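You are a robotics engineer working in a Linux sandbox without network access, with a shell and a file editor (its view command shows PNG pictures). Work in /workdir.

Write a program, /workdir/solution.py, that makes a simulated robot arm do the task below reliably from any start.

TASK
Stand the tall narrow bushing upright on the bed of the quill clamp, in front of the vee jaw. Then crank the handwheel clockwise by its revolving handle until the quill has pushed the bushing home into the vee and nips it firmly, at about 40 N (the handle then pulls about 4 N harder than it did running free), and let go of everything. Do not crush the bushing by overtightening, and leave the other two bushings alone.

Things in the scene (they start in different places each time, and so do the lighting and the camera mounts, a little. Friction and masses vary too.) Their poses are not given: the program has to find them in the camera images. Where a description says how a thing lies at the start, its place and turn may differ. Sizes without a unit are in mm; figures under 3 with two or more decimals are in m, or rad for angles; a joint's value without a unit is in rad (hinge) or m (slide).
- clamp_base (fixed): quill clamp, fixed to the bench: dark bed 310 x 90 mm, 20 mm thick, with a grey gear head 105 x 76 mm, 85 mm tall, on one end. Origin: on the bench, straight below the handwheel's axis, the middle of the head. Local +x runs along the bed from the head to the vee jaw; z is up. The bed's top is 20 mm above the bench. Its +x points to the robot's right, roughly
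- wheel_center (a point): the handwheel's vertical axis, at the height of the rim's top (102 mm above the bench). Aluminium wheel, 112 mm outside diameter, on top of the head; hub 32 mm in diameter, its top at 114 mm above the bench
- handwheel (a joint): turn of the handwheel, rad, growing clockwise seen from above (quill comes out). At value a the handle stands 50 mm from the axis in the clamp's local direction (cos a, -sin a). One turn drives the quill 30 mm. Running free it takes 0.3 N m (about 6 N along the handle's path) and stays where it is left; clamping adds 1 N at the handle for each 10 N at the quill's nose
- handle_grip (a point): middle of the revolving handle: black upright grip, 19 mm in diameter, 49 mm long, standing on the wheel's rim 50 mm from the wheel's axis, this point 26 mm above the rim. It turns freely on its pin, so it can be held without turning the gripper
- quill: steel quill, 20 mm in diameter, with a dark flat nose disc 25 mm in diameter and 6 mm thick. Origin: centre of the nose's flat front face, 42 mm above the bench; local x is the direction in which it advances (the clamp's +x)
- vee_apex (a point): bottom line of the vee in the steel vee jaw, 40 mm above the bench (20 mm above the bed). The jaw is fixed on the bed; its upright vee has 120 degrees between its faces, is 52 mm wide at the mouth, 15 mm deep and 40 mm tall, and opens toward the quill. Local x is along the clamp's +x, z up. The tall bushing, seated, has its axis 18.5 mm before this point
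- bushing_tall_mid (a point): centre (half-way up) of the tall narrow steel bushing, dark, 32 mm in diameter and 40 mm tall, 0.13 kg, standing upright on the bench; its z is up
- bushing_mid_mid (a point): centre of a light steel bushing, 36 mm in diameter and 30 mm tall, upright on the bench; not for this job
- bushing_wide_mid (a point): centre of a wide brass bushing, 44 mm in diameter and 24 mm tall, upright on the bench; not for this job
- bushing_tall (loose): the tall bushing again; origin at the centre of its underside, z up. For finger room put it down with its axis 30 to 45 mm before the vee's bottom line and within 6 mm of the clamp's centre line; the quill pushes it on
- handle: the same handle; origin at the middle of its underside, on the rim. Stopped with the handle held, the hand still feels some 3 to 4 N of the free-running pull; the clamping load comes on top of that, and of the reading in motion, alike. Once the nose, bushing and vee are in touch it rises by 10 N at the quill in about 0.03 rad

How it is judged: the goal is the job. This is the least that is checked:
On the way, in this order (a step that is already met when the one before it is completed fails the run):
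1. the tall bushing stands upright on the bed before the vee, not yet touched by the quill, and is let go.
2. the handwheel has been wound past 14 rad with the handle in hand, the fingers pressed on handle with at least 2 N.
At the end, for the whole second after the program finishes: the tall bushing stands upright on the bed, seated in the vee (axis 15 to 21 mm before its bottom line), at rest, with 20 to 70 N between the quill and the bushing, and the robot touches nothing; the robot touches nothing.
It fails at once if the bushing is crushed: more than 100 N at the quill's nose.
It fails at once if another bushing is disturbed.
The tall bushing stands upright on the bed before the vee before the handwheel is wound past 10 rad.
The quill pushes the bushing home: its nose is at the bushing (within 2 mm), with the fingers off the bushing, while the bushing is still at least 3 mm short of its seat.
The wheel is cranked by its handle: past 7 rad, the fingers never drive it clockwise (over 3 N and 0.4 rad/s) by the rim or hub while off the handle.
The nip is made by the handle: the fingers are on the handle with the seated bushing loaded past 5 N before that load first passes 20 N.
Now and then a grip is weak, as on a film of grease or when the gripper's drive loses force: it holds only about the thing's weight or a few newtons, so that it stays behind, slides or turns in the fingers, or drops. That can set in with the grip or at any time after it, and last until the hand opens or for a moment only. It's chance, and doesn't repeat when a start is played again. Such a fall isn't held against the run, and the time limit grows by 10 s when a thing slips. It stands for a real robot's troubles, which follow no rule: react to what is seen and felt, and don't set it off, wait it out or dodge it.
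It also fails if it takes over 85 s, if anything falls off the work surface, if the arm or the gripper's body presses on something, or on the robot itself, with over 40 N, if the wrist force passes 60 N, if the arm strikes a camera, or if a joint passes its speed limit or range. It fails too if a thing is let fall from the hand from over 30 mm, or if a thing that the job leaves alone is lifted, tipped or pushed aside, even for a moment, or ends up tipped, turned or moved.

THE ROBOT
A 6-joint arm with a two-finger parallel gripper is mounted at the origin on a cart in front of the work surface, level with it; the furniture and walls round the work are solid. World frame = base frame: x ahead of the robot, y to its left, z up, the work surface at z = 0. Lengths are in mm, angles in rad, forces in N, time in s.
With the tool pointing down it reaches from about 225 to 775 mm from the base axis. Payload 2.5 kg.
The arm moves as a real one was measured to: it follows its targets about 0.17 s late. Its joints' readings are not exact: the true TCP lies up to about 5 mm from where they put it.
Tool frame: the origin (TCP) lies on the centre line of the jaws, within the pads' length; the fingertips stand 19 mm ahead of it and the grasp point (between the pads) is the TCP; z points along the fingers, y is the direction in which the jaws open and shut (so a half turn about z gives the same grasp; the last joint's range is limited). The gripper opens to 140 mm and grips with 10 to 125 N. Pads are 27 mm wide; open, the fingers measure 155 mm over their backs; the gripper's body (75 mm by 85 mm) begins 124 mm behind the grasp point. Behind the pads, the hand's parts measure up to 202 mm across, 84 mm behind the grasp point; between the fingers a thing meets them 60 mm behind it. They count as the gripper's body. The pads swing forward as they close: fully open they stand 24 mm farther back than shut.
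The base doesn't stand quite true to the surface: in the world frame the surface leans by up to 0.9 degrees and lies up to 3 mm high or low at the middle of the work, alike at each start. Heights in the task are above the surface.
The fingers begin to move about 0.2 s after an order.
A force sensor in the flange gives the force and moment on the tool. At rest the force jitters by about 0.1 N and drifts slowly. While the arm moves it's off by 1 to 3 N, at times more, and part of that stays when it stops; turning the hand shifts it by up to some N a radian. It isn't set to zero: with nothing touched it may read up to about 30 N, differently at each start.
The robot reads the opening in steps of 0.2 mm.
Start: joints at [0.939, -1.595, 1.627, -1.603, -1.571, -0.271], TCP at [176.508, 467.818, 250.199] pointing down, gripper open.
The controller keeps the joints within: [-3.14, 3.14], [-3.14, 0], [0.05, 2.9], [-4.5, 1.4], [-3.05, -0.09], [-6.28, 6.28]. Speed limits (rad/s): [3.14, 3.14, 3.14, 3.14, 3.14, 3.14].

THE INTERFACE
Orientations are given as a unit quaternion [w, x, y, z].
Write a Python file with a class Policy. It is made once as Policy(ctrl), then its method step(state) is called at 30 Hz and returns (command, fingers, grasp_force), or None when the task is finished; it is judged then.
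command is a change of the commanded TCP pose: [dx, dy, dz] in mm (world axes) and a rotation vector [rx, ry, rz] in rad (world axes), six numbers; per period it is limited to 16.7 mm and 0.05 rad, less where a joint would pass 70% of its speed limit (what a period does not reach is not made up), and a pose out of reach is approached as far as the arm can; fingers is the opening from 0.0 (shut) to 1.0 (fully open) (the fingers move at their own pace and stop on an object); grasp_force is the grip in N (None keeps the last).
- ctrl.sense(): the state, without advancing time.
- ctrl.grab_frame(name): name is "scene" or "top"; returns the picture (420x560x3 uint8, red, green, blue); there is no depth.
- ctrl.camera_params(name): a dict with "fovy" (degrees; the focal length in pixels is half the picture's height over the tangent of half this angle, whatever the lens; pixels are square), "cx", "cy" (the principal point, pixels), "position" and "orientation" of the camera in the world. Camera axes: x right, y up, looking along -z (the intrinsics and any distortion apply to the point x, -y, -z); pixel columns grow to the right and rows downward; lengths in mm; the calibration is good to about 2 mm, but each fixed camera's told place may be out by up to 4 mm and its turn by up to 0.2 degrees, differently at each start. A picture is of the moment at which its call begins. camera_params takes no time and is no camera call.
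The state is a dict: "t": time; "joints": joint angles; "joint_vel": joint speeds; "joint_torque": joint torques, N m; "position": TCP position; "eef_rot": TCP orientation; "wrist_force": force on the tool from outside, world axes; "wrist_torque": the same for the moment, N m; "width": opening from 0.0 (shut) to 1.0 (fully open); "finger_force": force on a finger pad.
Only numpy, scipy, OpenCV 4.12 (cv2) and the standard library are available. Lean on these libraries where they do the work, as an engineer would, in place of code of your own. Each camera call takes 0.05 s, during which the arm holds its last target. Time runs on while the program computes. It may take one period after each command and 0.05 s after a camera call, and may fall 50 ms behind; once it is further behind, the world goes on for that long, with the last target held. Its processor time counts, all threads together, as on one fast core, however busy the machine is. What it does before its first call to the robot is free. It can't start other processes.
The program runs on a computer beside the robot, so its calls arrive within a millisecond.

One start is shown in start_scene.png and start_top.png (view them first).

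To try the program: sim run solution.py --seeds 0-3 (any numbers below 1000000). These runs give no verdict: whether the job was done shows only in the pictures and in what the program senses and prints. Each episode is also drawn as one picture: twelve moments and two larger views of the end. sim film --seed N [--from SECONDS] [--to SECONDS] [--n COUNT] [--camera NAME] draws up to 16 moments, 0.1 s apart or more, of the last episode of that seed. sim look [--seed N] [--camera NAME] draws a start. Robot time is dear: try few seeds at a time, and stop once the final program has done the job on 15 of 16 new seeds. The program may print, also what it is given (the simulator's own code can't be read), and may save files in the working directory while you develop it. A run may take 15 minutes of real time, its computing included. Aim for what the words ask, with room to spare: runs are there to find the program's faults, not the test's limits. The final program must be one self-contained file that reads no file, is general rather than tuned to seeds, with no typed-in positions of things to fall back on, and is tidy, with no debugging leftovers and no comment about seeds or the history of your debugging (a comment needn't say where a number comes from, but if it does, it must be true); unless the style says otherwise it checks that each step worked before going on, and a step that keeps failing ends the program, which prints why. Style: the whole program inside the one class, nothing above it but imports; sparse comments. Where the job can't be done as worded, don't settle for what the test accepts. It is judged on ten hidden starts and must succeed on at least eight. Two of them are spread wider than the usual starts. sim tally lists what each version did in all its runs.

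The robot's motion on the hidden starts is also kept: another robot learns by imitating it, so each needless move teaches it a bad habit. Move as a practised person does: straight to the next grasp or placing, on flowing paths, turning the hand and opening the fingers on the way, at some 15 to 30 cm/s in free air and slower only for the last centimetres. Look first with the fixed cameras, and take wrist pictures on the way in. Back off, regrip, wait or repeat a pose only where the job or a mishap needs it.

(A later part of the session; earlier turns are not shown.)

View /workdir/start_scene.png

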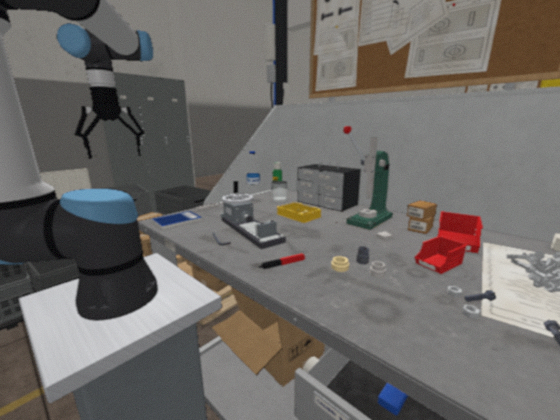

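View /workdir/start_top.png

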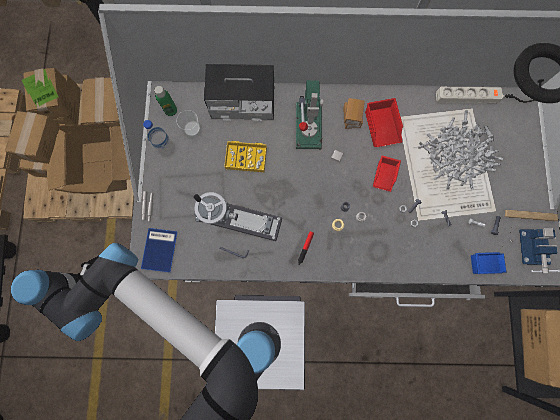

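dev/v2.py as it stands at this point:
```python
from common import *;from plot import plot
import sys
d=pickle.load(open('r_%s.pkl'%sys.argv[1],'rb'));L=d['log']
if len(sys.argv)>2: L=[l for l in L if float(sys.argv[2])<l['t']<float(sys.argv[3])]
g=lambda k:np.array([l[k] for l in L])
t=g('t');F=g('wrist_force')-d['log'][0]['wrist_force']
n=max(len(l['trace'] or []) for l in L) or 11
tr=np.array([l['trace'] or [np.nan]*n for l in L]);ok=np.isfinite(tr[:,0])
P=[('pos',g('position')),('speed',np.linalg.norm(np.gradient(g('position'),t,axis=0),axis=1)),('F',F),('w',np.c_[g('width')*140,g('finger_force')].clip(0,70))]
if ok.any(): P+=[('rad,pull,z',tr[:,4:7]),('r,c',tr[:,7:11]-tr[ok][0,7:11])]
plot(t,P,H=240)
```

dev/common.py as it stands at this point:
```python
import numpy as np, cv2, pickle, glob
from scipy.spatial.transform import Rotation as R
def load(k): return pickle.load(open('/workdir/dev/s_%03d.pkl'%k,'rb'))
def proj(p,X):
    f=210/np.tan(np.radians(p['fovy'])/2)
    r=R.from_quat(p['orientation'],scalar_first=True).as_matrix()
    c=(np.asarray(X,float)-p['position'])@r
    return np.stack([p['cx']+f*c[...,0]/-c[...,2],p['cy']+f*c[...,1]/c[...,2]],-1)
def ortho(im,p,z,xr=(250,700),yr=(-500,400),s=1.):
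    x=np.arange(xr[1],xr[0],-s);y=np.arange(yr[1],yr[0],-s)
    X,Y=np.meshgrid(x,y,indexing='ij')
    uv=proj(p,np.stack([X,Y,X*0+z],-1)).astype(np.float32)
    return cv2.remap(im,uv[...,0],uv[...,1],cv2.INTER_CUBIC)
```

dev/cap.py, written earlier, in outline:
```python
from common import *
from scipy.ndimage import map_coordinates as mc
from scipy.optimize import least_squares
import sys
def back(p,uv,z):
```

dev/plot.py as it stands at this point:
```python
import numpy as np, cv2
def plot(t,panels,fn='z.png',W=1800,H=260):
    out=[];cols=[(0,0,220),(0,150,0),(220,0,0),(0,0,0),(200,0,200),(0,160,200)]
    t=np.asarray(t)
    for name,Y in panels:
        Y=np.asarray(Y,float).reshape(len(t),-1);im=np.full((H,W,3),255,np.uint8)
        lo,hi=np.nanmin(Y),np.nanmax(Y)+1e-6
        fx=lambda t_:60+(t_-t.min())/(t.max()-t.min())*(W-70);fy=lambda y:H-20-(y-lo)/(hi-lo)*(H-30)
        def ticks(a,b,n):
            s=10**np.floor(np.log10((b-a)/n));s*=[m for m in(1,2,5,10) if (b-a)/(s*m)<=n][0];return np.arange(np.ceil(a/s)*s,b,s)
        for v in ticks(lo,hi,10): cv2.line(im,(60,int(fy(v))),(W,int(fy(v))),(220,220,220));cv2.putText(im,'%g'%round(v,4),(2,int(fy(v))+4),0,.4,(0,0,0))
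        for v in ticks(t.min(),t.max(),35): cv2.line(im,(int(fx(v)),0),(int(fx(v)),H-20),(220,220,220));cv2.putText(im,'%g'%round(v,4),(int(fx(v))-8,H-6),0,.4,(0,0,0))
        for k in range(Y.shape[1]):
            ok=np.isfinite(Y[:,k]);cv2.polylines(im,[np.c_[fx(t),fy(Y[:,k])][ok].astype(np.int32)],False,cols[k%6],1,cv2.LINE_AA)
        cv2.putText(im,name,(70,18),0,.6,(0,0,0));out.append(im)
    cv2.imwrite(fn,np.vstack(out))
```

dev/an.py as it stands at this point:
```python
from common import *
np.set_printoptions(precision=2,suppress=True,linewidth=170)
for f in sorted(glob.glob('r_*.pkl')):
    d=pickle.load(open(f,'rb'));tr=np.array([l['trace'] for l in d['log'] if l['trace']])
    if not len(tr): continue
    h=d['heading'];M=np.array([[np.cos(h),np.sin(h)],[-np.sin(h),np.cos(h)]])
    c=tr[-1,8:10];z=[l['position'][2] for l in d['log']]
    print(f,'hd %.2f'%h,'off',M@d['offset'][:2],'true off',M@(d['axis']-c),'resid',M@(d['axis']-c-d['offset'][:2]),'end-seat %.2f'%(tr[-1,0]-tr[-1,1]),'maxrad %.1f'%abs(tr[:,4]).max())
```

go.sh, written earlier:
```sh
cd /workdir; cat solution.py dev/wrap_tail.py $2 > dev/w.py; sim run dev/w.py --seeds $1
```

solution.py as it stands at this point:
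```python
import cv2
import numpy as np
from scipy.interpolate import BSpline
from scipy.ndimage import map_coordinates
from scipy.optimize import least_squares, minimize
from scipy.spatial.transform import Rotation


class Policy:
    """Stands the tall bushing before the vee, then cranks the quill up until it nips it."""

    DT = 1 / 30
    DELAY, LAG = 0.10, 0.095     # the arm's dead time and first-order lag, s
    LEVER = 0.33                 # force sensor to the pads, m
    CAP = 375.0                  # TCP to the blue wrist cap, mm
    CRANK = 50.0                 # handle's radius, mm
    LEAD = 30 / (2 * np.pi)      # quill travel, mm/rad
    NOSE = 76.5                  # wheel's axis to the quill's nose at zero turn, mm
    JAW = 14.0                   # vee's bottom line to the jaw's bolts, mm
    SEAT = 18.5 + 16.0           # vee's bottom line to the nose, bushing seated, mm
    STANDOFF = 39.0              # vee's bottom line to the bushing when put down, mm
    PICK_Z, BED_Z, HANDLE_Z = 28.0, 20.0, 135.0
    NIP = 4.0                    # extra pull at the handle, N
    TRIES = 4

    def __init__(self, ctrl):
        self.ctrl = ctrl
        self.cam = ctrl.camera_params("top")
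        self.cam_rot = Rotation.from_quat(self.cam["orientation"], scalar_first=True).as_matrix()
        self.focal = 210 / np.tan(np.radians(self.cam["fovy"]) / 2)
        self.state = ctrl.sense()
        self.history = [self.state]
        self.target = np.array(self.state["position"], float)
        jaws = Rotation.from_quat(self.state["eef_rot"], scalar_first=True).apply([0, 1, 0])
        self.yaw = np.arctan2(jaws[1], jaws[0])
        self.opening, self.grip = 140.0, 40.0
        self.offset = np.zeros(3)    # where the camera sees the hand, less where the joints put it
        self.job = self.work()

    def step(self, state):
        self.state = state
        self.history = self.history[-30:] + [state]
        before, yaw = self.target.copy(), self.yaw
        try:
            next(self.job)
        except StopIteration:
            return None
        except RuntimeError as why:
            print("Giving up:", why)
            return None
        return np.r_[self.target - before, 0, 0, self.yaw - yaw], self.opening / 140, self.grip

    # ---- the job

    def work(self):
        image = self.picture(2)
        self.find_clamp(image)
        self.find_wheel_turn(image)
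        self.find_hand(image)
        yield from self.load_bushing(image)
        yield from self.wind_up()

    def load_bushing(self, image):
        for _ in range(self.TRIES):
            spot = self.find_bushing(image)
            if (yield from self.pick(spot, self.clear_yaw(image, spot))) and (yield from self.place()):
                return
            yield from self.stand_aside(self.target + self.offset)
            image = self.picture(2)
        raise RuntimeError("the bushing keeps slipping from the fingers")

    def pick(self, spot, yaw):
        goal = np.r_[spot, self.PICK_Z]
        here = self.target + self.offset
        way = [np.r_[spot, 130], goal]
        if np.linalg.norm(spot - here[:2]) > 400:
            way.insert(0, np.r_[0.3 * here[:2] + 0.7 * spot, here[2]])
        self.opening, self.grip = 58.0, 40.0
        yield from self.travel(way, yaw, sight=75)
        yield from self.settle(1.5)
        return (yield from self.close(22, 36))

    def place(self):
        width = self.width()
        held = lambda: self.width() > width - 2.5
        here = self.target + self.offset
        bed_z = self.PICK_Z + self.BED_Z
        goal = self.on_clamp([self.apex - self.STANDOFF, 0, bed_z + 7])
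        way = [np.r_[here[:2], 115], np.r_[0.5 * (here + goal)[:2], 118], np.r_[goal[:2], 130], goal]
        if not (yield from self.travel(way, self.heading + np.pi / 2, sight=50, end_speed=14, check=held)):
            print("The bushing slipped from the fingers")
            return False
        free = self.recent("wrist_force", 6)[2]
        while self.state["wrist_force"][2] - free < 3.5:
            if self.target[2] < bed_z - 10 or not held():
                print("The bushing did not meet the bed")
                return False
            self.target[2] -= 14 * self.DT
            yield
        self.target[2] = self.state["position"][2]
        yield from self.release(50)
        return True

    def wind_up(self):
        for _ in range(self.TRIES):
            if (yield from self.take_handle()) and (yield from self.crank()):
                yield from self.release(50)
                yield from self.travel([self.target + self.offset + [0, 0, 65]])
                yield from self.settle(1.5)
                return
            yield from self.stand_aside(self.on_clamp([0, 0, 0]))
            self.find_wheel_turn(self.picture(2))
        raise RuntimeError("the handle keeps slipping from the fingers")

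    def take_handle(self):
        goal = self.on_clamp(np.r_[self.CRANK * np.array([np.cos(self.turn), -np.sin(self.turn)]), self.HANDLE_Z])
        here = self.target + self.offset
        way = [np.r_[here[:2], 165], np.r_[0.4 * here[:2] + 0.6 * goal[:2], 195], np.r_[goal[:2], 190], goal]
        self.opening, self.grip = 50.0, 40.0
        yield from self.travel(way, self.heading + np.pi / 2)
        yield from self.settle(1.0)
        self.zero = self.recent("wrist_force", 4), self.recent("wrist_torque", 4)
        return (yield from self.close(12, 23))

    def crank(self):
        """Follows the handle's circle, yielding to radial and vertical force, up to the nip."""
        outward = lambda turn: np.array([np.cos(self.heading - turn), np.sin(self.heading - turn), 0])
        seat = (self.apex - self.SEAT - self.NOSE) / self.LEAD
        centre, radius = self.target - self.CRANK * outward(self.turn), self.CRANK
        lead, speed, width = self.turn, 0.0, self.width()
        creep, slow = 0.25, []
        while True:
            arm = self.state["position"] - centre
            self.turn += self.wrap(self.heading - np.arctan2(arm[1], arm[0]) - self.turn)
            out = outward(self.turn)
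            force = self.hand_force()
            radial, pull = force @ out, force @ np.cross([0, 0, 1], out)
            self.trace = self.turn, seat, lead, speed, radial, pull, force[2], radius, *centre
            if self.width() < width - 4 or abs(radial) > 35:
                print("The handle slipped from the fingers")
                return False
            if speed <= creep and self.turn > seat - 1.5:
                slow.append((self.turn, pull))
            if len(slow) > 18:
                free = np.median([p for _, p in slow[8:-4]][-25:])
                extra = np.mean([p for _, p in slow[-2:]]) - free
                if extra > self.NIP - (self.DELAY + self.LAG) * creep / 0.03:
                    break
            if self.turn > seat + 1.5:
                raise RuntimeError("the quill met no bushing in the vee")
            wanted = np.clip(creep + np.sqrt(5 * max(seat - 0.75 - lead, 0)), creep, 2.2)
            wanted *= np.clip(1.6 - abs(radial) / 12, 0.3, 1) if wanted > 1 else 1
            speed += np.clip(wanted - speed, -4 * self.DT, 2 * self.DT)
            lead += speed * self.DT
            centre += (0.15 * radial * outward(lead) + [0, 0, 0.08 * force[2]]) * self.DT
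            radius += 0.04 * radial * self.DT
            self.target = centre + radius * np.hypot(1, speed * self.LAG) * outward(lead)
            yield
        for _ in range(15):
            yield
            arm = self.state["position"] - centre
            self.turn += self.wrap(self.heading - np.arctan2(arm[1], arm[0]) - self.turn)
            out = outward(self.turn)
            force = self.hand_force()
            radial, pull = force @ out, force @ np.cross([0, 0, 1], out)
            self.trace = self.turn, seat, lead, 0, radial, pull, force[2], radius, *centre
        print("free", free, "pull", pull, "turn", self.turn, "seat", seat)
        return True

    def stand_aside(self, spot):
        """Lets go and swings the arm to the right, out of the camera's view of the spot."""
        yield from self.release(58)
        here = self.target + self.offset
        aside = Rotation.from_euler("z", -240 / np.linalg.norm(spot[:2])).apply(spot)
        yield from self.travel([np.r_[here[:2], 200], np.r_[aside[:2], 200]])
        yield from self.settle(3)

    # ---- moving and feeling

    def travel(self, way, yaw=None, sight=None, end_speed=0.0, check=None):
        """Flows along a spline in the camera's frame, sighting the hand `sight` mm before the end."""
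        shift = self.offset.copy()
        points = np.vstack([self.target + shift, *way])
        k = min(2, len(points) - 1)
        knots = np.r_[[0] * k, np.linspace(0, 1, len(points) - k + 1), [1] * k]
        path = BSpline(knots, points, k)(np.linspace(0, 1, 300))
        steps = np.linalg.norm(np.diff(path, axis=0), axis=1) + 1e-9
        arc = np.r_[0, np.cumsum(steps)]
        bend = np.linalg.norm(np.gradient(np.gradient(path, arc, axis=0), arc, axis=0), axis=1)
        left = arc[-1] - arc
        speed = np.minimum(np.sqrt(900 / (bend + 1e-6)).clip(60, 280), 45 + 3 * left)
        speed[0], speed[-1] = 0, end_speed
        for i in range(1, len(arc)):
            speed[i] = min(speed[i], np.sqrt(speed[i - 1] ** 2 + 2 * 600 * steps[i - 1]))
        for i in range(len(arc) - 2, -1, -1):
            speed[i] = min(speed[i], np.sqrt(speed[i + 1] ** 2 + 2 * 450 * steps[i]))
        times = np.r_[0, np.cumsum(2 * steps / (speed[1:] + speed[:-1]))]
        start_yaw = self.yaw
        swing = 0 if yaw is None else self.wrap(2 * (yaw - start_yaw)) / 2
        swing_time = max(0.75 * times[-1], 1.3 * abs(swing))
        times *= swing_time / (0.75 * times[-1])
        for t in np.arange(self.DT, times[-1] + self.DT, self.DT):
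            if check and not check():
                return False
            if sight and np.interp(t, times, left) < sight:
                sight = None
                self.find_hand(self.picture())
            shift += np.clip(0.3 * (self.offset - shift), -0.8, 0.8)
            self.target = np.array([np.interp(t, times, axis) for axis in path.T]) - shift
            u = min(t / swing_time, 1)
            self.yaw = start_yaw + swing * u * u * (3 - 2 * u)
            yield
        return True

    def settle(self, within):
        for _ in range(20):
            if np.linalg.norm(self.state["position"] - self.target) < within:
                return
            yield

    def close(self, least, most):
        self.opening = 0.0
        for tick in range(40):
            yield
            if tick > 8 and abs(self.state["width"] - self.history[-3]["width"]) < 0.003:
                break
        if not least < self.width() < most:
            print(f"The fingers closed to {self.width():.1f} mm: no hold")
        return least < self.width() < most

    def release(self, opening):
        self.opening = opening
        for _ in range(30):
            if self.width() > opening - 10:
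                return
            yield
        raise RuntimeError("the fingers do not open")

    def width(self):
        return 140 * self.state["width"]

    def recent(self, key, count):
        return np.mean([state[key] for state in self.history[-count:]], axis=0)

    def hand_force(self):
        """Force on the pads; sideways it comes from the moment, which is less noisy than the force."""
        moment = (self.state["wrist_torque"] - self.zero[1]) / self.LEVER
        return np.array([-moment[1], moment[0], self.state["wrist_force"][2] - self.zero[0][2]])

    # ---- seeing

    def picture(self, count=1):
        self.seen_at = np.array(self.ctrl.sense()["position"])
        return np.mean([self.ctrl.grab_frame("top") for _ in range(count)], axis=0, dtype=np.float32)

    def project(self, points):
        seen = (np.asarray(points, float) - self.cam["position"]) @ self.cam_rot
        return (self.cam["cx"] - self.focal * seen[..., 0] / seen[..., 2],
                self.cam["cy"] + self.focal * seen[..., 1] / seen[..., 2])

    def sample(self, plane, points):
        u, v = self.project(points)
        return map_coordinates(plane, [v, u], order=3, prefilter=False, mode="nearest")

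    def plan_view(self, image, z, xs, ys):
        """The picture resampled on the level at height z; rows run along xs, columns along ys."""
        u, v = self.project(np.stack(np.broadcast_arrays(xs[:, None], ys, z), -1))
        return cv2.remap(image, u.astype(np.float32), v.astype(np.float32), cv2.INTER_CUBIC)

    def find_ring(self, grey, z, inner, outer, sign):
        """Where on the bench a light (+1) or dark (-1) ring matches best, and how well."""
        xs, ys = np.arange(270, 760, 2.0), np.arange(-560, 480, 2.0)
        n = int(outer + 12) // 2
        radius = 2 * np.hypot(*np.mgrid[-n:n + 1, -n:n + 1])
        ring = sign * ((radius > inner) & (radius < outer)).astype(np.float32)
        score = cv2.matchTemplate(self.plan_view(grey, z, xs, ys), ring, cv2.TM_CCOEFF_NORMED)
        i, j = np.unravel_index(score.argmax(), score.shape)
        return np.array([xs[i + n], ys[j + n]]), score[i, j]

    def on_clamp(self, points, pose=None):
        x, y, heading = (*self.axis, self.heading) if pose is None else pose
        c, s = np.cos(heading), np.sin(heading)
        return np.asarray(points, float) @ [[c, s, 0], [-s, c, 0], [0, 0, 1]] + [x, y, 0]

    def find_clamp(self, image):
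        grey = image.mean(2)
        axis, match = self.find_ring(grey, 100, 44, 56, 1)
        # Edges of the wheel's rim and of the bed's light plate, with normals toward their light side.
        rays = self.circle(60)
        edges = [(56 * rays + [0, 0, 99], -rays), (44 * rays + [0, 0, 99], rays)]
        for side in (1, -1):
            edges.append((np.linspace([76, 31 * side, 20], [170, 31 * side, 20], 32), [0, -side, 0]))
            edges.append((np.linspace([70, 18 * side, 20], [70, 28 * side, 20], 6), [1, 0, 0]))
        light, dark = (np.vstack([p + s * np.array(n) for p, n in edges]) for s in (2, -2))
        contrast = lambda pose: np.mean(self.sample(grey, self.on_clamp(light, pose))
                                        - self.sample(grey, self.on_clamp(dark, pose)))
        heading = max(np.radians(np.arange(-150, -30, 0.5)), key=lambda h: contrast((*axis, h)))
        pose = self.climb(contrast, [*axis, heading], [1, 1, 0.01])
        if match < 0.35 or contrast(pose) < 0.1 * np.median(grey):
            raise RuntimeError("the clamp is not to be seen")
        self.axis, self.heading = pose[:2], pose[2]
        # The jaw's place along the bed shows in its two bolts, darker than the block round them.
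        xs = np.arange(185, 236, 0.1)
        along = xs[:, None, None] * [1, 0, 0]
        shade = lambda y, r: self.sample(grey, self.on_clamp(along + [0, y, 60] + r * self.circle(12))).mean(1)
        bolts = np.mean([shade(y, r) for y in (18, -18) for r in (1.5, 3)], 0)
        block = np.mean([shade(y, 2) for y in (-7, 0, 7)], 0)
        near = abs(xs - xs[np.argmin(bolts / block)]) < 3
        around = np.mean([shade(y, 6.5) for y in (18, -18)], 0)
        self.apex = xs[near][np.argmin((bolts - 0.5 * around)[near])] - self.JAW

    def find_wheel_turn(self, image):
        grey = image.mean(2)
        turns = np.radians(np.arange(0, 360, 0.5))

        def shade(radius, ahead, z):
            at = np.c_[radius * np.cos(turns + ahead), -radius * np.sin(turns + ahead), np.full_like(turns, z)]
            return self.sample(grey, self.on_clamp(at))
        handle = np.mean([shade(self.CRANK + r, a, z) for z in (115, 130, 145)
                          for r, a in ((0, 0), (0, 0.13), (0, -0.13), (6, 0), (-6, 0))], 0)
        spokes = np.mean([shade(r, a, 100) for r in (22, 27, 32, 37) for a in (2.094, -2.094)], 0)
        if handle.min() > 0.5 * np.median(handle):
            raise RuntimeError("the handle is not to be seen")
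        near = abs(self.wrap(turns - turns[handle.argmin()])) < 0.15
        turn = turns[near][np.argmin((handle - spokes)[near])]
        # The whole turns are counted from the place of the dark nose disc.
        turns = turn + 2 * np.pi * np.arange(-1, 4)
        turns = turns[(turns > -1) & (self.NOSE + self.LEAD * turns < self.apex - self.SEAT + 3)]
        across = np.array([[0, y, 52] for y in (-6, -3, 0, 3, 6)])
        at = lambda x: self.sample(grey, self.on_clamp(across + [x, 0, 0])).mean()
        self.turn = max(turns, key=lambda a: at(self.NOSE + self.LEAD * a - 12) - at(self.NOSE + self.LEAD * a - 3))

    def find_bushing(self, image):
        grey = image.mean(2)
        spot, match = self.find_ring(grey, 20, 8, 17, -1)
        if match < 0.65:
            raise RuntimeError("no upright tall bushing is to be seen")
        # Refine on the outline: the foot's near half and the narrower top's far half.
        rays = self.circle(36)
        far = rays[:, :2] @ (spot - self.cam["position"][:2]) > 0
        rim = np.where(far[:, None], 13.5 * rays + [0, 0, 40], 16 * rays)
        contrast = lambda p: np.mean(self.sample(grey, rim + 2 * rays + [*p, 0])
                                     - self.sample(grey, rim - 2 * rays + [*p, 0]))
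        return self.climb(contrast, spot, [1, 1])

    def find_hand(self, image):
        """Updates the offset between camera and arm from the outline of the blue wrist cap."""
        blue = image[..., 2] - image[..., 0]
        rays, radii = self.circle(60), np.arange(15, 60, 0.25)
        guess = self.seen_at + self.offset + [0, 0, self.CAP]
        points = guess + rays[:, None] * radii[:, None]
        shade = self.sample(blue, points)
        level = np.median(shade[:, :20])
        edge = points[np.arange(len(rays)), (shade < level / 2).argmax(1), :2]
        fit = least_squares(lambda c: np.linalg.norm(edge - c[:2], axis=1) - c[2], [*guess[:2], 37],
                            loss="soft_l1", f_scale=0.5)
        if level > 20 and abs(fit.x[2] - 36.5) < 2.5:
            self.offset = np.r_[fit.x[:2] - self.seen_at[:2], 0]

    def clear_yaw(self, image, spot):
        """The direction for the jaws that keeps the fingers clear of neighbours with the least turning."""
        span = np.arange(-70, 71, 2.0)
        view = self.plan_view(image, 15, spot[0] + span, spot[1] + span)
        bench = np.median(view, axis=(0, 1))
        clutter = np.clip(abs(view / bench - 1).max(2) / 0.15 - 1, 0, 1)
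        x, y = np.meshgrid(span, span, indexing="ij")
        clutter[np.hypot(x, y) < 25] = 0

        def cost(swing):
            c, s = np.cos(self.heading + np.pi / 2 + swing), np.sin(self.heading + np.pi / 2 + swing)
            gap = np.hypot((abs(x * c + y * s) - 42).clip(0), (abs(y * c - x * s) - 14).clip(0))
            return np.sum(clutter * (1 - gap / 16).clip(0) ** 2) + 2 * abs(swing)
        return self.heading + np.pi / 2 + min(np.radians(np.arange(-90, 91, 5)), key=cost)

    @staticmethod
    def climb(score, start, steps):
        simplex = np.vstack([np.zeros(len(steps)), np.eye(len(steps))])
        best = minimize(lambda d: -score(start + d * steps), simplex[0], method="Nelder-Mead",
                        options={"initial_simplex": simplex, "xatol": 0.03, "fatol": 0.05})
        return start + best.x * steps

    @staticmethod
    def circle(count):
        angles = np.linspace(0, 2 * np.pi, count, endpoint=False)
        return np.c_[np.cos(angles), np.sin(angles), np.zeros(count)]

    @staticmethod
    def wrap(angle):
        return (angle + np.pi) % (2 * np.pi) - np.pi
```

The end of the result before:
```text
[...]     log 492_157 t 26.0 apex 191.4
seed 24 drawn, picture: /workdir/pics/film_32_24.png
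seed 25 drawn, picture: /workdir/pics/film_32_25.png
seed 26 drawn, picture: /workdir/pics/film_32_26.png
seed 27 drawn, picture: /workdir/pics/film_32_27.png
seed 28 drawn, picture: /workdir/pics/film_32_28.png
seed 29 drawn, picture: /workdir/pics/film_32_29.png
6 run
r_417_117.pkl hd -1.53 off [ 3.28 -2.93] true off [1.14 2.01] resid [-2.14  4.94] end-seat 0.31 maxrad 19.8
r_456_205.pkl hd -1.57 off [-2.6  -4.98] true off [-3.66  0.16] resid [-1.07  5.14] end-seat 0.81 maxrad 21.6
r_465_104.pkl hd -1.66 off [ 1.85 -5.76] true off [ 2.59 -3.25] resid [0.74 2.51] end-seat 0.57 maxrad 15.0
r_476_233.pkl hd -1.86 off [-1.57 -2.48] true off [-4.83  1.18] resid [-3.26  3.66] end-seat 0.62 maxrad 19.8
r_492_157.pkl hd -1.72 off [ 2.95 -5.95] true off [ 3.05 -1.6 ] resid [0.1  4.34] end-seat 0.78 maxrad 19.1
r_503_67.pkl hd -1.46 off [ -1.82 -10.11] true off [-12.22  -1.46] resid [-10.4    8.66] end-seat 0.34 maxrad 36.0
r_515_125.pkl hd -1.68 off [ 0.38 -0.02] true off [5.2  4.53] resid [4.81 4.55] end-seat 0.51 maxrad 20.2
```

```bash
cd /workdir/dev; python3 v2.py 465_104 3 12; cp z.png z2.png; python3 v2.py 503_67 8 26;  cd ..; sim film --seed 25 --from 4 --to 7 --n 12
```

View /workdir/dev/z.png

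View /workdir/dev/z2.png

```text
picture: /workdir/pics/part_0_25.png
```

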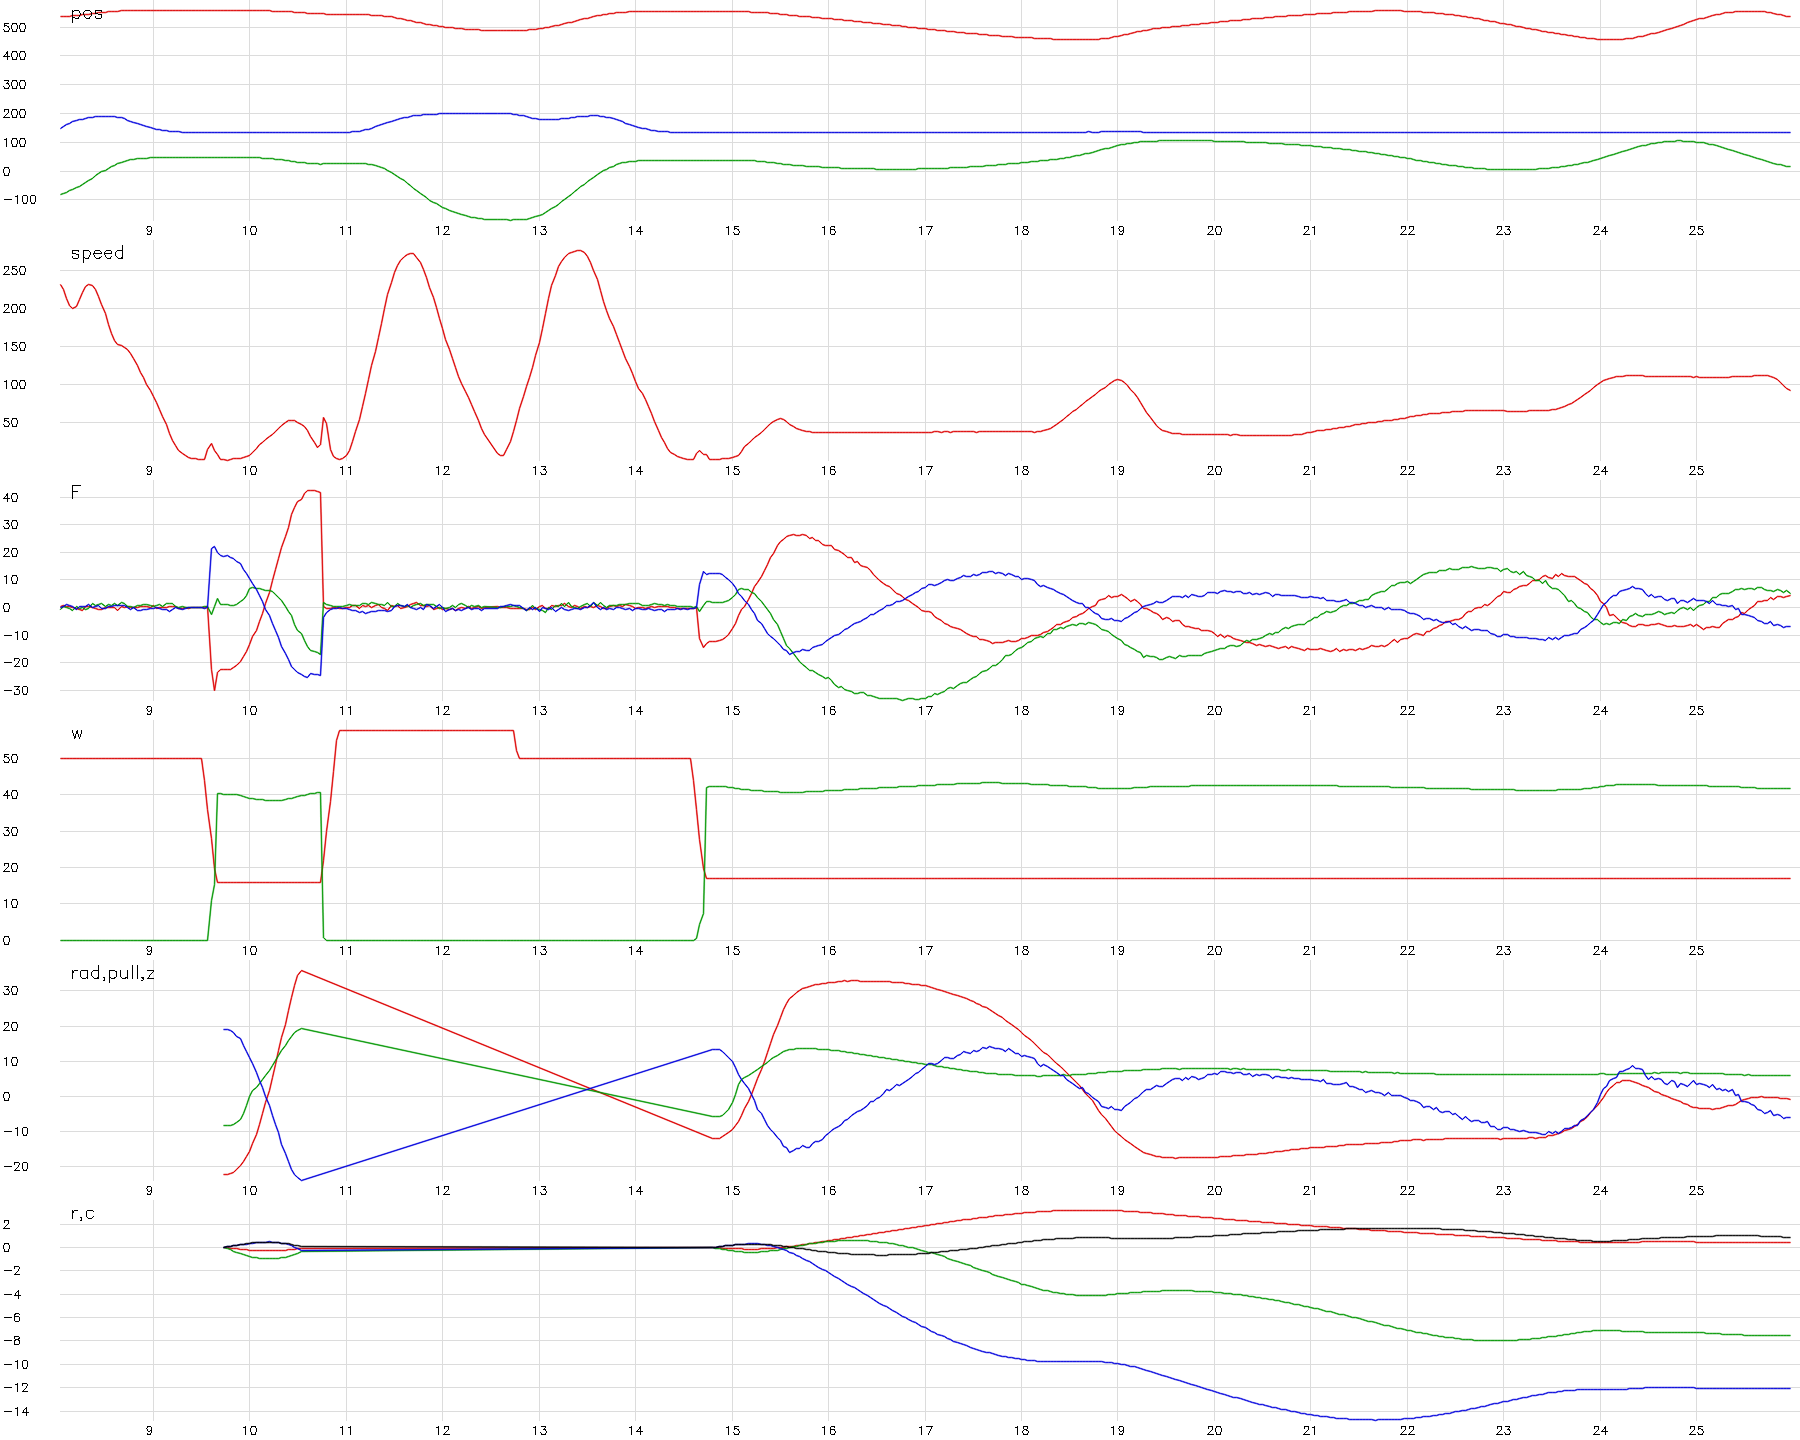

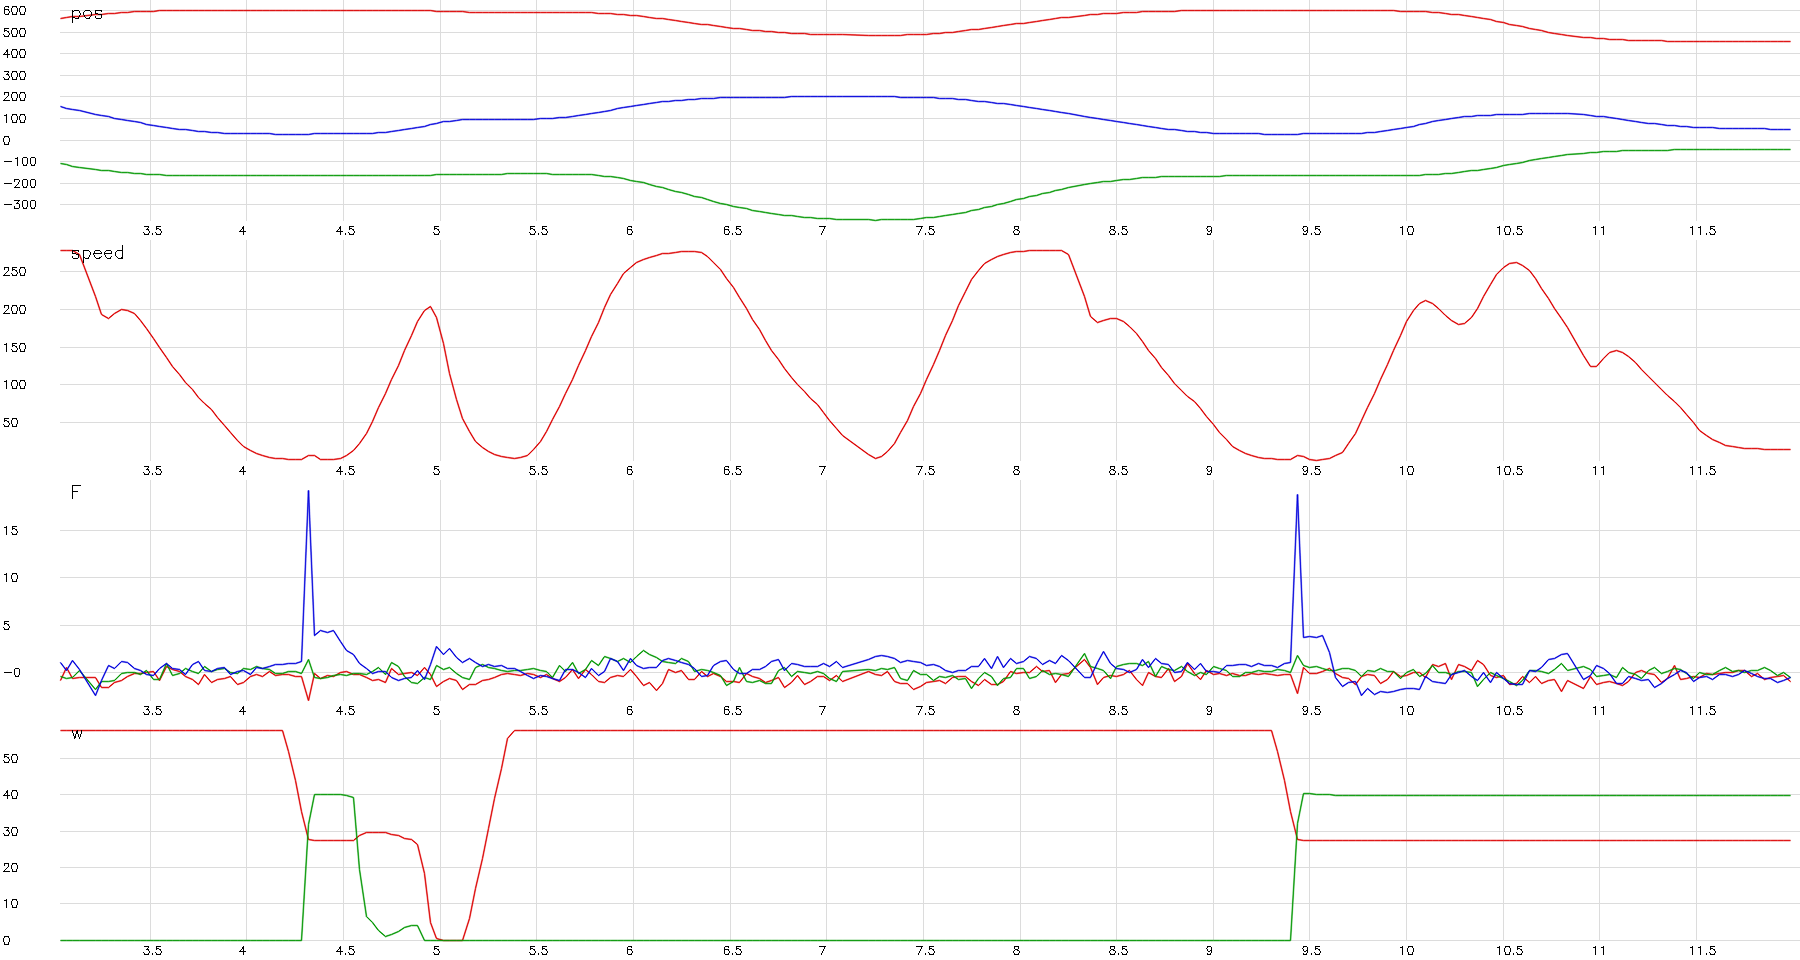

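```bash
cd /workdir/dev; cat > an2.py <<'E'
from common import *;from cap import cap;from plot import plot
np.set_printoptions(precision=2,suppress=True,linewidth=170)
A=[];y=[];fs=sorted(glob.glob('r_*.pkl'));n=len(fs);S=[]
for k,f in enumerate(fs):
    d=pickle.load(open(f,'rb'));p=d['P']['top']
    pics=d['pics']+[dict(st=d['log'][-1],top=d['fin']['top'])]
    for P in pics:
        o,r,e=cap(P['top'],p,P['st']);x=P['st']['position'];u=x[:2]/np.linalg.norm(x[:2]);v=(x[:2]-p['position'][:2])/(p['position'][2]-x[2]-375)
        print(f,x,o,round(r,1),round(e,2))
        for i in range(2):
            a=np.zeros(3+2*n);a[:3]=u[i],[-u[1],u[0]][i],v[i];a[3+2*k+i]=1;A.append(a);y.append(o[i])
    L=d['log'];op=np.array([l['op'] for l in L]);i=np.where((op[1:]==50)&(op[:-1]==0))[0][0];print('   touch z',L[i+1]['cmd'][2])
for j in range(2*n): a=np.zeros(3+2*n);a[3+j]=.35;A.append(a);y.append(0)
A=np.array(A);y=np.array(y);s=np.linalg.lstsq(A,y,rcond=None)[0];print(s[:3],s[3:].reshape(-1,2),(A@s-y).std())
t=np.arange(-2.5,1,.005);Y=[]
for f in fs:
    d=pickle.load(open(f,'rb'));tr=np.array([l['trace'] for l in d['log'] if l['trace']]);tr=tr[tr[:,0]>12]
    Y.append(np.interp(t,tr[:,0]-tr[-1,0],tr[:,5],right=np.nan))
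plot(t,[('pull',np.array(Y).T)],H=600)
E
python3 an2.py
```

View /workdir/dev/z.png

```text
r_417_117.pkl [176.51 467.82 250.2 ] [ 0.92 -5.55] 36.0 1.42
r_417_117.pkl [ 359.96 -274.49  140.13] [-2.45 -1.61] 36.9 0.72
r_417_117.pkl [418.89 -81.3  120.24] [-2.92 -3.3 ] 36.8 0.59
r_417_117.pkl [465.46 111.51 199.33] [-2.39 -4.7 ] 36.7 0.97
   touch z 48.48459065322076
r_456_205.pkl [176.51 467.82 250.2 ] [-0.81  0.58] 35.6 0.54
r_456_205.pkl [ 446.43 -235.39  136.25] [-4.85  5.27] 37.1 0.58
r_456_205.pkl [462.22  -9.68 120.3 ] [-4.96  2.75] 36.7 0.56
r_456_205.pkl [439.55 154.14 198.7 ] [-3.25  1.42] 36.1 0.62
   touch z 48.93650710377387
r_465_104.pkl [176.51 467.82 250.2 ] [-1.82 -5.75] 35.0 2.68
r_465_104.pkl [ 574.3  -125.36  135.22] [-6.61 -1.08] 34.9 0.64
r_465_104.pkl [ 486.75 -367.69  199.96] [-5.66  0.38] 34.9 1.24
r_465_104.pkl [ 569.46 -220.44  123.54] [-6.27 -0.4 ] 35.0 0.62
r_465_104.pkl [485.27 -68.81 121.81] [-5.82 -1.42] 35.2 0.39
r_465_104.pkl [518.75 105.99 199.01] [-5.47 -2.84] 34.9 0.58
   touch z 48.87946109076842
r_476_233.pkl [176.51 467.82 250.2 ] [0.05 1.56] 35.6 0.84
r_476_233.pkl [ 468.23 -102.73  142.1 ] [-1.82  2.92] 35.6 0.43
r_476_233.pkl [444.62  47.45 120.21] [-1.8   2.22] 35.7 0.58
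r_476_233.pkl [519.28 208.   199.29] [-1.16  1.84] 35.5 0.73
   touch z 48.94888675944722
r_492_157.pkl [176.51 467.82 250.2 ] [-2.17 -4.36] 36.1 1.45
r_492_157.pkl [ 444.27 -286.15  134.25] [-6.19  5.22] 36.7 0.75
r_492_157.pkl [474.96 -46.15 119.08] [-6.43 -2.04] 36.8 0.66
r_492_157.pkl [538.05 135.68 198.73] [-6.99 -1.74] 36.9 1.07
   touch z 48.77423264314636
r_503_67.pkl [176.51 467.82 250.2 ] [-1.29  1.72] 35.9 1.6
r_503_67.pkl [ 353.66 -205.76  137.76] [-7.96  6.04] 36.9 0.46
r_503_67.pkl [ 503.81 -128.7   120.57] [-10.36   0.73] 37.1 0.65
r_503_67.pkl [ 489.79 -167.15  199.96] [-8.97  2.03] 37.2 0.84
r_503_67.pkl [465.62  25.71 199.14] [-7.28  1.18] 36.6 0.92
   touch z 47.95386298340893
r_515_125.pkl [176.51 467.82 250.2 ] [ 2.42 -5.43] 37.8 2.28
r_515_125.pkl [ 450.36 -405.66  136.08] [0.43 0.85] 35.3 0.57
r_515_125.pkl [493.44 -98.59 119.16] [ 0.19 -0.31] 35.8 0.92
r_515_125.pkl [461.98 139.62 199.45] [ 0.42 -1.82] 36.3 1.76
   touch z 48.41380235750977
[-4.94 -1.5   2.05] [[ 1.61 -2.38]
 [-0.21  4.17]
 [-1.64 -0.77]
 [ 1.84  4.22]
 [-2.12  0.79]
 [-3.44  3.23]
 [ 3.93 -0.3 ]] 0.9858180161849752
```

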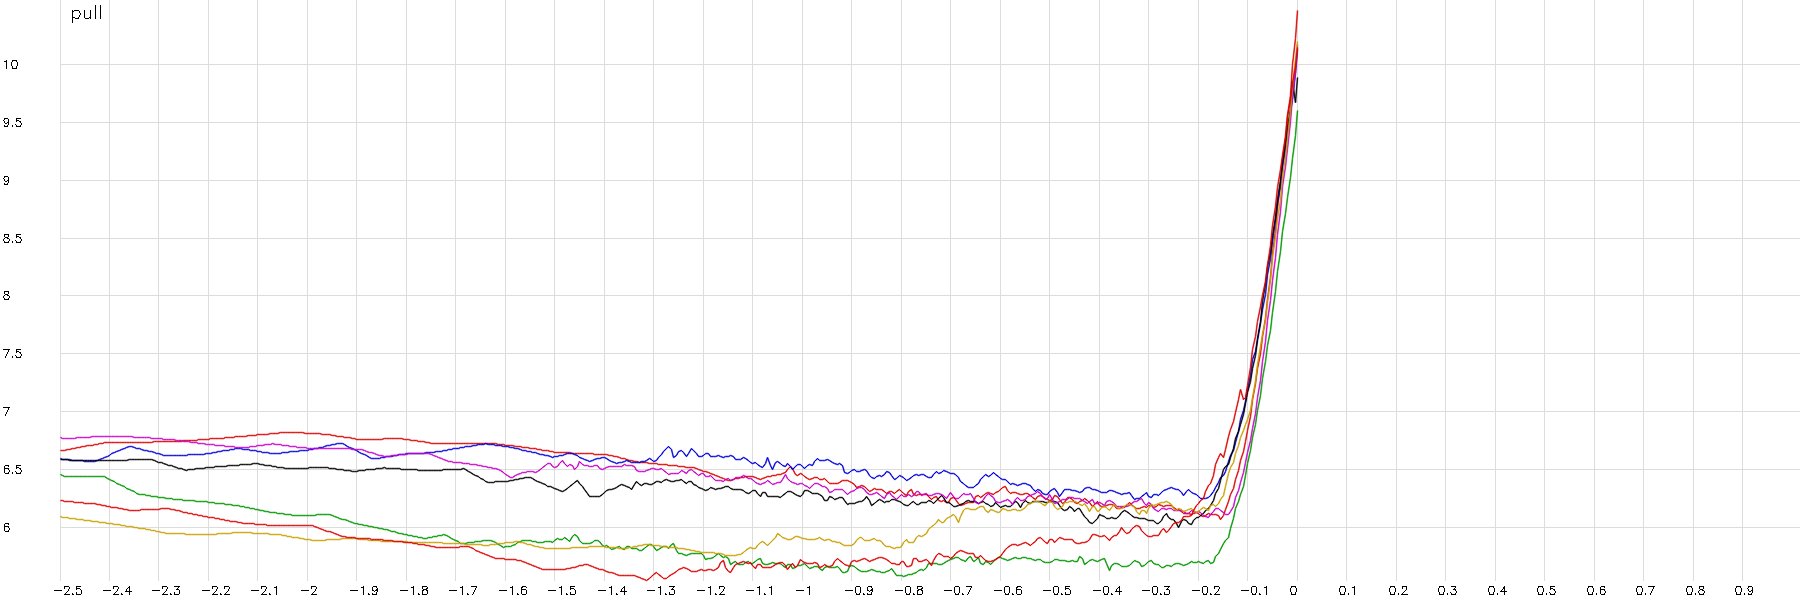

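```bash
cd /workdir; rm dev/r_*.pkl; python3 - <<'E'
s=open('solution.py').read()
a=s.index("    DT = 1 / 30"); b=s.index("    def __init__")
s=s[:a]+'''    DT = 1 / 30
    LAG = 0.095                  # first-order part of the arm's lag, s
    LEVER = 0.33                 # force sensor to the pads, m
    FLEX = 12.0                  # stiffness of the closed fingers, N/mm
    CAP, CAP_IN = 375.0, 4.7     # the blue wrist cap's outline: above the TCP and toward the base, mm
    CRANK = 50.0                 # wheel's axis to the handle, mm
    LEAD = 30 / (2 * np.pi)      # quill travel, mm/rad
    NOSE = 76.5                  # wheel's axis to the quill's nose at zero turn, mm
    JAW = 12.0                   # vee's bottom line to the jaw's bolts, mm
    SEAT = 18.5 + 16.0           # vee's bottom line to the nose, bushing seated, mm
    STANDOFF = 39.0              # vee's bottom line to the bushing when put down, mm
    BED = 20.0                   # height of the bed, mm
    HOLD = 28.0                  # bushing's underside to the TCP, mm
    NIP, RISE = 4.0, 1 / 0.033   # extra pull wanted at the handle, N, and its growth, N/rad
    TRIES = 4

'''+s[b:]
s=s.replace("        self.job = self.work()","        self.pulls = []              # free-running pull at the handle, N\n        self.job = self.work()")
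a=s.index("    def load_bushing"); b=s.index("    def stand_aside")
s=s[:a]+'''    def load_bushing(self, image):
        spot = self.find_bushing(image)
        for _ in range(self.TRIES):
            if (yield from self.pick(spot, image)) and (yield from self.place()):
                return
            yield from self.stand_aside(self.hand())
            image = self.picture(2)
            spot = self.find_bushing(image)
            x, y = self.from_clamp(spot)
            if 28 < self.apex - x < 48 and abs(y) < 6:
                return
        raise RuntimeError("the bushing keeps slipping from the fingers")

    def pick(self, spot, image):
        if spot[2] == self.BED:
            x, y = self.from_clamp(spot)
            spot, yaw = self.on_clamp([min(x, self.apex - 33), y, self.BED]), self.heading + np.pi / 2
        else:
            yaw = self.clear_yaw(image, spot)
        here = self.hand()
        way = [np.r_[spot[:2], 135], spot + [0, 0, self.HOLD]]
        if np.linalg.norm((spot - here)[:2]) > 400:
            way.insert(0, np.r_[0.3 * here[:2] + 0.7 * spot[:2], here[2]])
        self.opening, self.grip = 58.0, 25.0
        if not (yield from self.travel(way, yaw, sight=75)):
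            return False
        yield from self.settle(1.5)
        return (yield from self.close(24, 36))

    def place(self):
        """Carries the bushing to the bed and lets go; true if nothing felt amiss on the way."""
        width = self.width()
        firm = lambda: abs(self.width() - width) < 1.5 and self.state["finger_force"] > self.grip / 2
        held = lambda: self.width() > 16
        goal = self.on_clamp([self.apex - self.STANDOFF, 0, self.BED + self.HOLD])

        def carry(room, check):
            here = self.hand()
            way = [np.r_[here[:2], 110 + room], np.r_[(here + goal)[:2] / 2, 110 + room],
                   np.r_[goal[:2], 125 + room], goal + [0, 0, room]]
            return self.travel(way, self.heading + np.pi / 2, sight=50, end_speed=12, check=check)

        sure = yield from carry(5, firm)
        if not sure:
            print("The bushing slipped in the fingers")
            yield from self.settle(2)
            if not held():
                return False
            if not (yield from carry(30, held)) and not held():
                return False
        free = self.recent("wrist_force", 6)[2]
        while self.state["wrist_force"][2] - free < 3.5 and self.target[2] > goal[2] - 7 and held():
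            sure = sure and firm()
            self.target[2] -= 12 * self.DT
            yield
        self.target[2] = self.state["position"][2]
        yield from self.release(50)
        return sure and abs(self.target[2] - goal[2]) < 3.5

    def wind_up(self):
        for _ in range(self.TRIES):
            if (yield from self.take_handle()) and (yield from self.crank()):
                yield from self.release(50)
                yield from self.travel([self.hand() + [0, 0, 60]])
                yield from self.settle(2)
                return
            yield from self.stand_aside(self.on_clamp([0, 0, 0]))
            self.find_wheel_turn(self.picture(2))
        raise RuntimeError("the handle keeps slipping from the fingers")

    def take_handle(self):
        goal = self.on_clamp([self.CRANK * np.cos(self.turn), -self.CRANK * np.sin(self.turn), 135])
        here = self.hand()
        way = [np.r_[here[:2], 190], np.r_[goal[:2], 200], goal]
        self.opening, self.grip = 50.0, 40.0
        if not (yield from self.travel(way, self.heading + np.pi / 2)):
            return False
        yield from self.settle(1.0)
        self.zero = self.recent("wrist_force", 4), self.recent("wrist_torque", 4)
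        return (yield from self.close(13, 23))

    def crank(self):
        """Turns the wheel up to the nip, feeling out its axis on the way; false if the handle slips."""
        outward = lambda turn: np.array([np.cos(self.heading - turn), np.sin(self.heading - turn), 0])
        seat = (self.apex - self.SEAT - self.NOSE) / self.LEAD
        centre, doubt = self.target - self.CRANK * outward(self.turn), np.diag([16.0, 16.0, 0.0])
        leads, speed, width, creep = [self.turn] * 10, 0.0, self.width(), 0.3
        while True:
            force = self.hand_force()
            arm = self.state["position"] + force / self.FLEX - centre
            self.turn += self.wrap(self.heading - np.arctan2(arm[1], arm[0]) - self.turn)
            out = outward(self.turn)
            radial, pull = force @ out, force @ np.cross([0, 0, 1], out)
            if self.width() < width - 3 or self.state["finger_force"] < self.grip / 4 or abs(radial) > 35:
                print("The handle slipped in the fingers")
                return False

            # Kalman update of the axis from the handle's known radius; the height just yields.
            gain = doubt @ out / (out @ doubt @ out + 0.5)
            centre += gain * (arm @ out - self.CRANK) + [0, 0, 0.1 * force[2] * self.DT]
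            doubt += np.diag([0.004, 0.004, 0]) - np.outer(gain, out @ doubt)

            extra = pull - np.median(self.pulls[-45:-8]) if len(self.pulls) > 30 else 0.0
            if leads[-1] - leads[0] > 0.3 and (self.turn < seat - 1 or abs(extra) < 0.6):
                self.pulls.append(pull)
            self.trace = self.turn, seat, leads[-1], speed, radial, pull, force[2], 50, *centre
            if leads[-1] == leads[-10] and extra > self.NIP - 0.5:
                break
            if self.turn > seat + 1:
                raise RuntimeError("the quill met no bushing in the vee")

            # The arm runs some six periods behind, so that much pull is still to come after a stop.
            coming = self.RISE * (leads[-1] - leads[-7])
            if extra > (1 if speed <= creep else 2.5) and extra + coming > self.NIP - 0.5 * (speed == 0):
                speed = 0.0
            else:
                wanted = min(creep + np.sqrt(5 * max(seat - 0.55 - leads[-1], 0)), 2.4)
                wanted = max(creep, wanted * min(1.6 - abs(radial) / 15, 1))
                speed += np.clip(wanted - speed, -4 * self.DT, 2 * self.DT)
            leads.append(leads[-1] + speed * self.DT)
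            self.target = centre + self.CRANK * np.hypot(1, speed * self.LAG) * outward(leads[-1])
            yield
        if self.turn < seat - 0.7:
            raise RuntimeError("the quill jammed short of the bushing's seat")
        print(f"Nipped at about {10 * extra:.0f} N")
        return True

'''+s[b:]
s=s.replace("        here = self.target + self.offset\n","        here = self.hand()\n")
s=s.replace('''    def width(self):''','''    def hand(self):
        return self.target + self.offset

    def width(self):''')
s=s.replace('''        for t in np.arange(self.DT, times[-1] + self.DT, self.DT):
            if check and not check():
                return False
''','''        for tick, t in enumerate(np.arange(self.DT, times[-1] + self.DT, self.DT)):
            if check and not check():
                return False
            if tick > 12 and np.linalg.norm(self.state["wrist_force"] - self.history[-7]["wrist_force"]) > 15:
                print("The hand bumped into something")
                self.target = np.array(self.history[-3]["position"])
                yield
                return False
''')
s=s.replace('''    def find_clamp''','''    def from_clamp(self, point):
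        return Rotation.from_euler("z", -self.heading).apply(point - self.on_clamp([0, 0, 0]))[:2]

    def find_clamp''')
s=s.replace('''        rays = self.circle(36)
        far =''','''        x, y = self.from_clamp(np.r_[spot, 0])
        base = self.BED if 60 < x < 250 and abs(y) < 45 else 0.0
        spot += (self.cam["position"][:2] - spot) * base / self.cam["position"][2]
        rays = self.circle(36)
        far =''').replace("13.5 * rays + [0, 0, 40], 16 * rays)","13.5 * rays + [0, 0, 40], 16 * rays) + [0, 0, base]").replace("return self.climb(contrast, spot, [1, 1])","return np.r_[self.climb(contrast, spot, [1, 1]), base]")
s=s.replace('''            self.offset = np.r_[fit.x[:2] - self.seen_at[:2], 0]
''','''            at = self.seen_at[:2]
            # Part of what is seen this high up is only the tool's tilt.
            self.offset = 0.75 * np.r_[fit.x[:2] + self.CAP_IN * at / np.linalg.norm(at) - at, 0]
''')
open('solution.py','w').write(s)
E
cd dev; sh go.sh 26,30-34 | grep -v drawn; python3 an.py
```

```text
seed 26: ran (20.57 s)
  peaks (forces smoothed over 0.04 s; joint_speed as a share of its limit): {'wrist_N': 19.46, 'joint_speed': 0.4}
  printed:
    t 0.0 offset [0.2 4.5 0. ] at [177. 468. 250.]
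    t 3.1 offset [-2.8  2.7  0. ] at [ 352. -208.  142.]
    t 5.7 offset [-4.1 -0.4  0. ] at [ 499. -127.  120.]
    Nipped at about 41 N
    log 503_67 t 19.2 apex 206.3
seed 30: ran (22.93 s)
  peaks (forces smoothed over 0.04 s; joint_speed as a share of its limit): {'wrist_N': 12.9, 'joint_speed': 0.51}
  printed:
    t 0.0 offset [-0.4 -5.2  0. ] at [177. 468. 250.]
    t 3.4 offset [-1.6 -3.   0. ] at [ 371. -300.  139.]
    t 6.3 offset [-2.1 -5.8  0. ] at [474. -92. 119.]
    Nipped at about 41 N
    log 479_116 t 21.5 apex 204.8
seed 31: ran (20.77 s)
  peaks (forces smoothed over 0.04 s; joint_speed as a share of its limit): {'wrist_N': 10.9, 'joint_speed': 0.31}
  printed:
    t 0.0 offset [4.7 2.7 0. ] at [177. 468. 250.]
    t 3.4 offset [ 3.1 -1.4  0. ] at [ 499. -265.  137.]
    t 6.0 offset [ 3.8 -1.2  0. ] at [ 549. -141.  120.]
    Nipped at about 38 N
    log 562_57 t 19.4 apex 203.5
seed 32: ran (21.47 s)
  peaks (forces smoothed over 0.04 s; joint_speed as a share of its limit): {'wrist_N': 15.51, 'joint_speed': 0.28}
  printed:
    t 0.0 offset [2.6 7.9 0. ] at [177. 468. 250.]
    t 3.4 offset [1.1 4.3 0. ] at [ 460. -271.  137.]
    t 6.4 offset [2.6 1.9 0. ] at [437.  -9. 118.]
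    Nipped at about 42 N
    log 450_207 t 20.1 apex 204.3
seed 33: ran (22.03 s)
  peaks (forces smoothed over 0.04 s; joint_speed as a share of its limit): {'wrist_N': 14.66, 'joint_speed': 0.39}
  printed:
    t 0.0 offset [ 1.8 -0.7  0. ] at [177. 468. 250.]
    t 3.4 offset [-0.1 -2.7  0. ] at [ 366. -301.  139.]
    t 6.3 offset [ 0.3 -3.9  0. ] at [430. -68. 118.]
    Nipped at about 39 N
    log 463_137 t 20.6 apex 202.4
seed 34: ran (27.02 s)
  peaks (forces smoothed over 0.04 s; joint_speed as a share of its limit): {'wrist_N': 12.3, 'joint_speed': 0.29}
  printed:
    t 0.0 offset [ 1.3 -2.1  0. ] at [177. 468. 250.]
    t 3.4 offset [ 0.1 -4.1  0. ] at [ 598. -203.  139.]
    The bushing slipped in the fingers
    t 8.8 offset [-0.4 -4.1  0. ] at [ 600. -290.  123.]
    t 11.5 offset [ 0.4 -4.1  0. ] at [547. -52. 118.]
    Nipped at about 38 N
    log 518_137 t 25.6 apex 199.7
6 run
r_450_207.pkl hd -1.69 off [-2.19  2.39] true off [-2.25  3.08] resid [-0.06  0.69] end-seat 0.07 maxrad 5.7
r_463_137.pkl hd -1.73 off [3.83 0.95] true off [3.95 1.39] resid [0.12 0.44] end-seat 0.02 maxrad 6.0
r_479_116.pkl hd -1.52 off [ 5.67 -2.38] true off [ 5.42 -2.53] resid [-0.25 -0.15] end-seat 0.28 maxrad 6.3
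r_503_67.pkl hd -1.46 off [-0.12 -4.14] true off [-1.88 -1.47] resid [-1.76  2.67] end-seat -0.14 maxrad 13.9
r_518_137.pkl hd -1.49 off [4.09 0.09] true off [3.78 0.53] resid [-0.31  0.43] end-seat 0.26 maxrad 5.8
r_562_57.pkl hd -1.60 off [1.13 3.86] true off [1.47 4.96] resid [0.34 1.1 ] end-seat 0.13 maxrad 5.3
```

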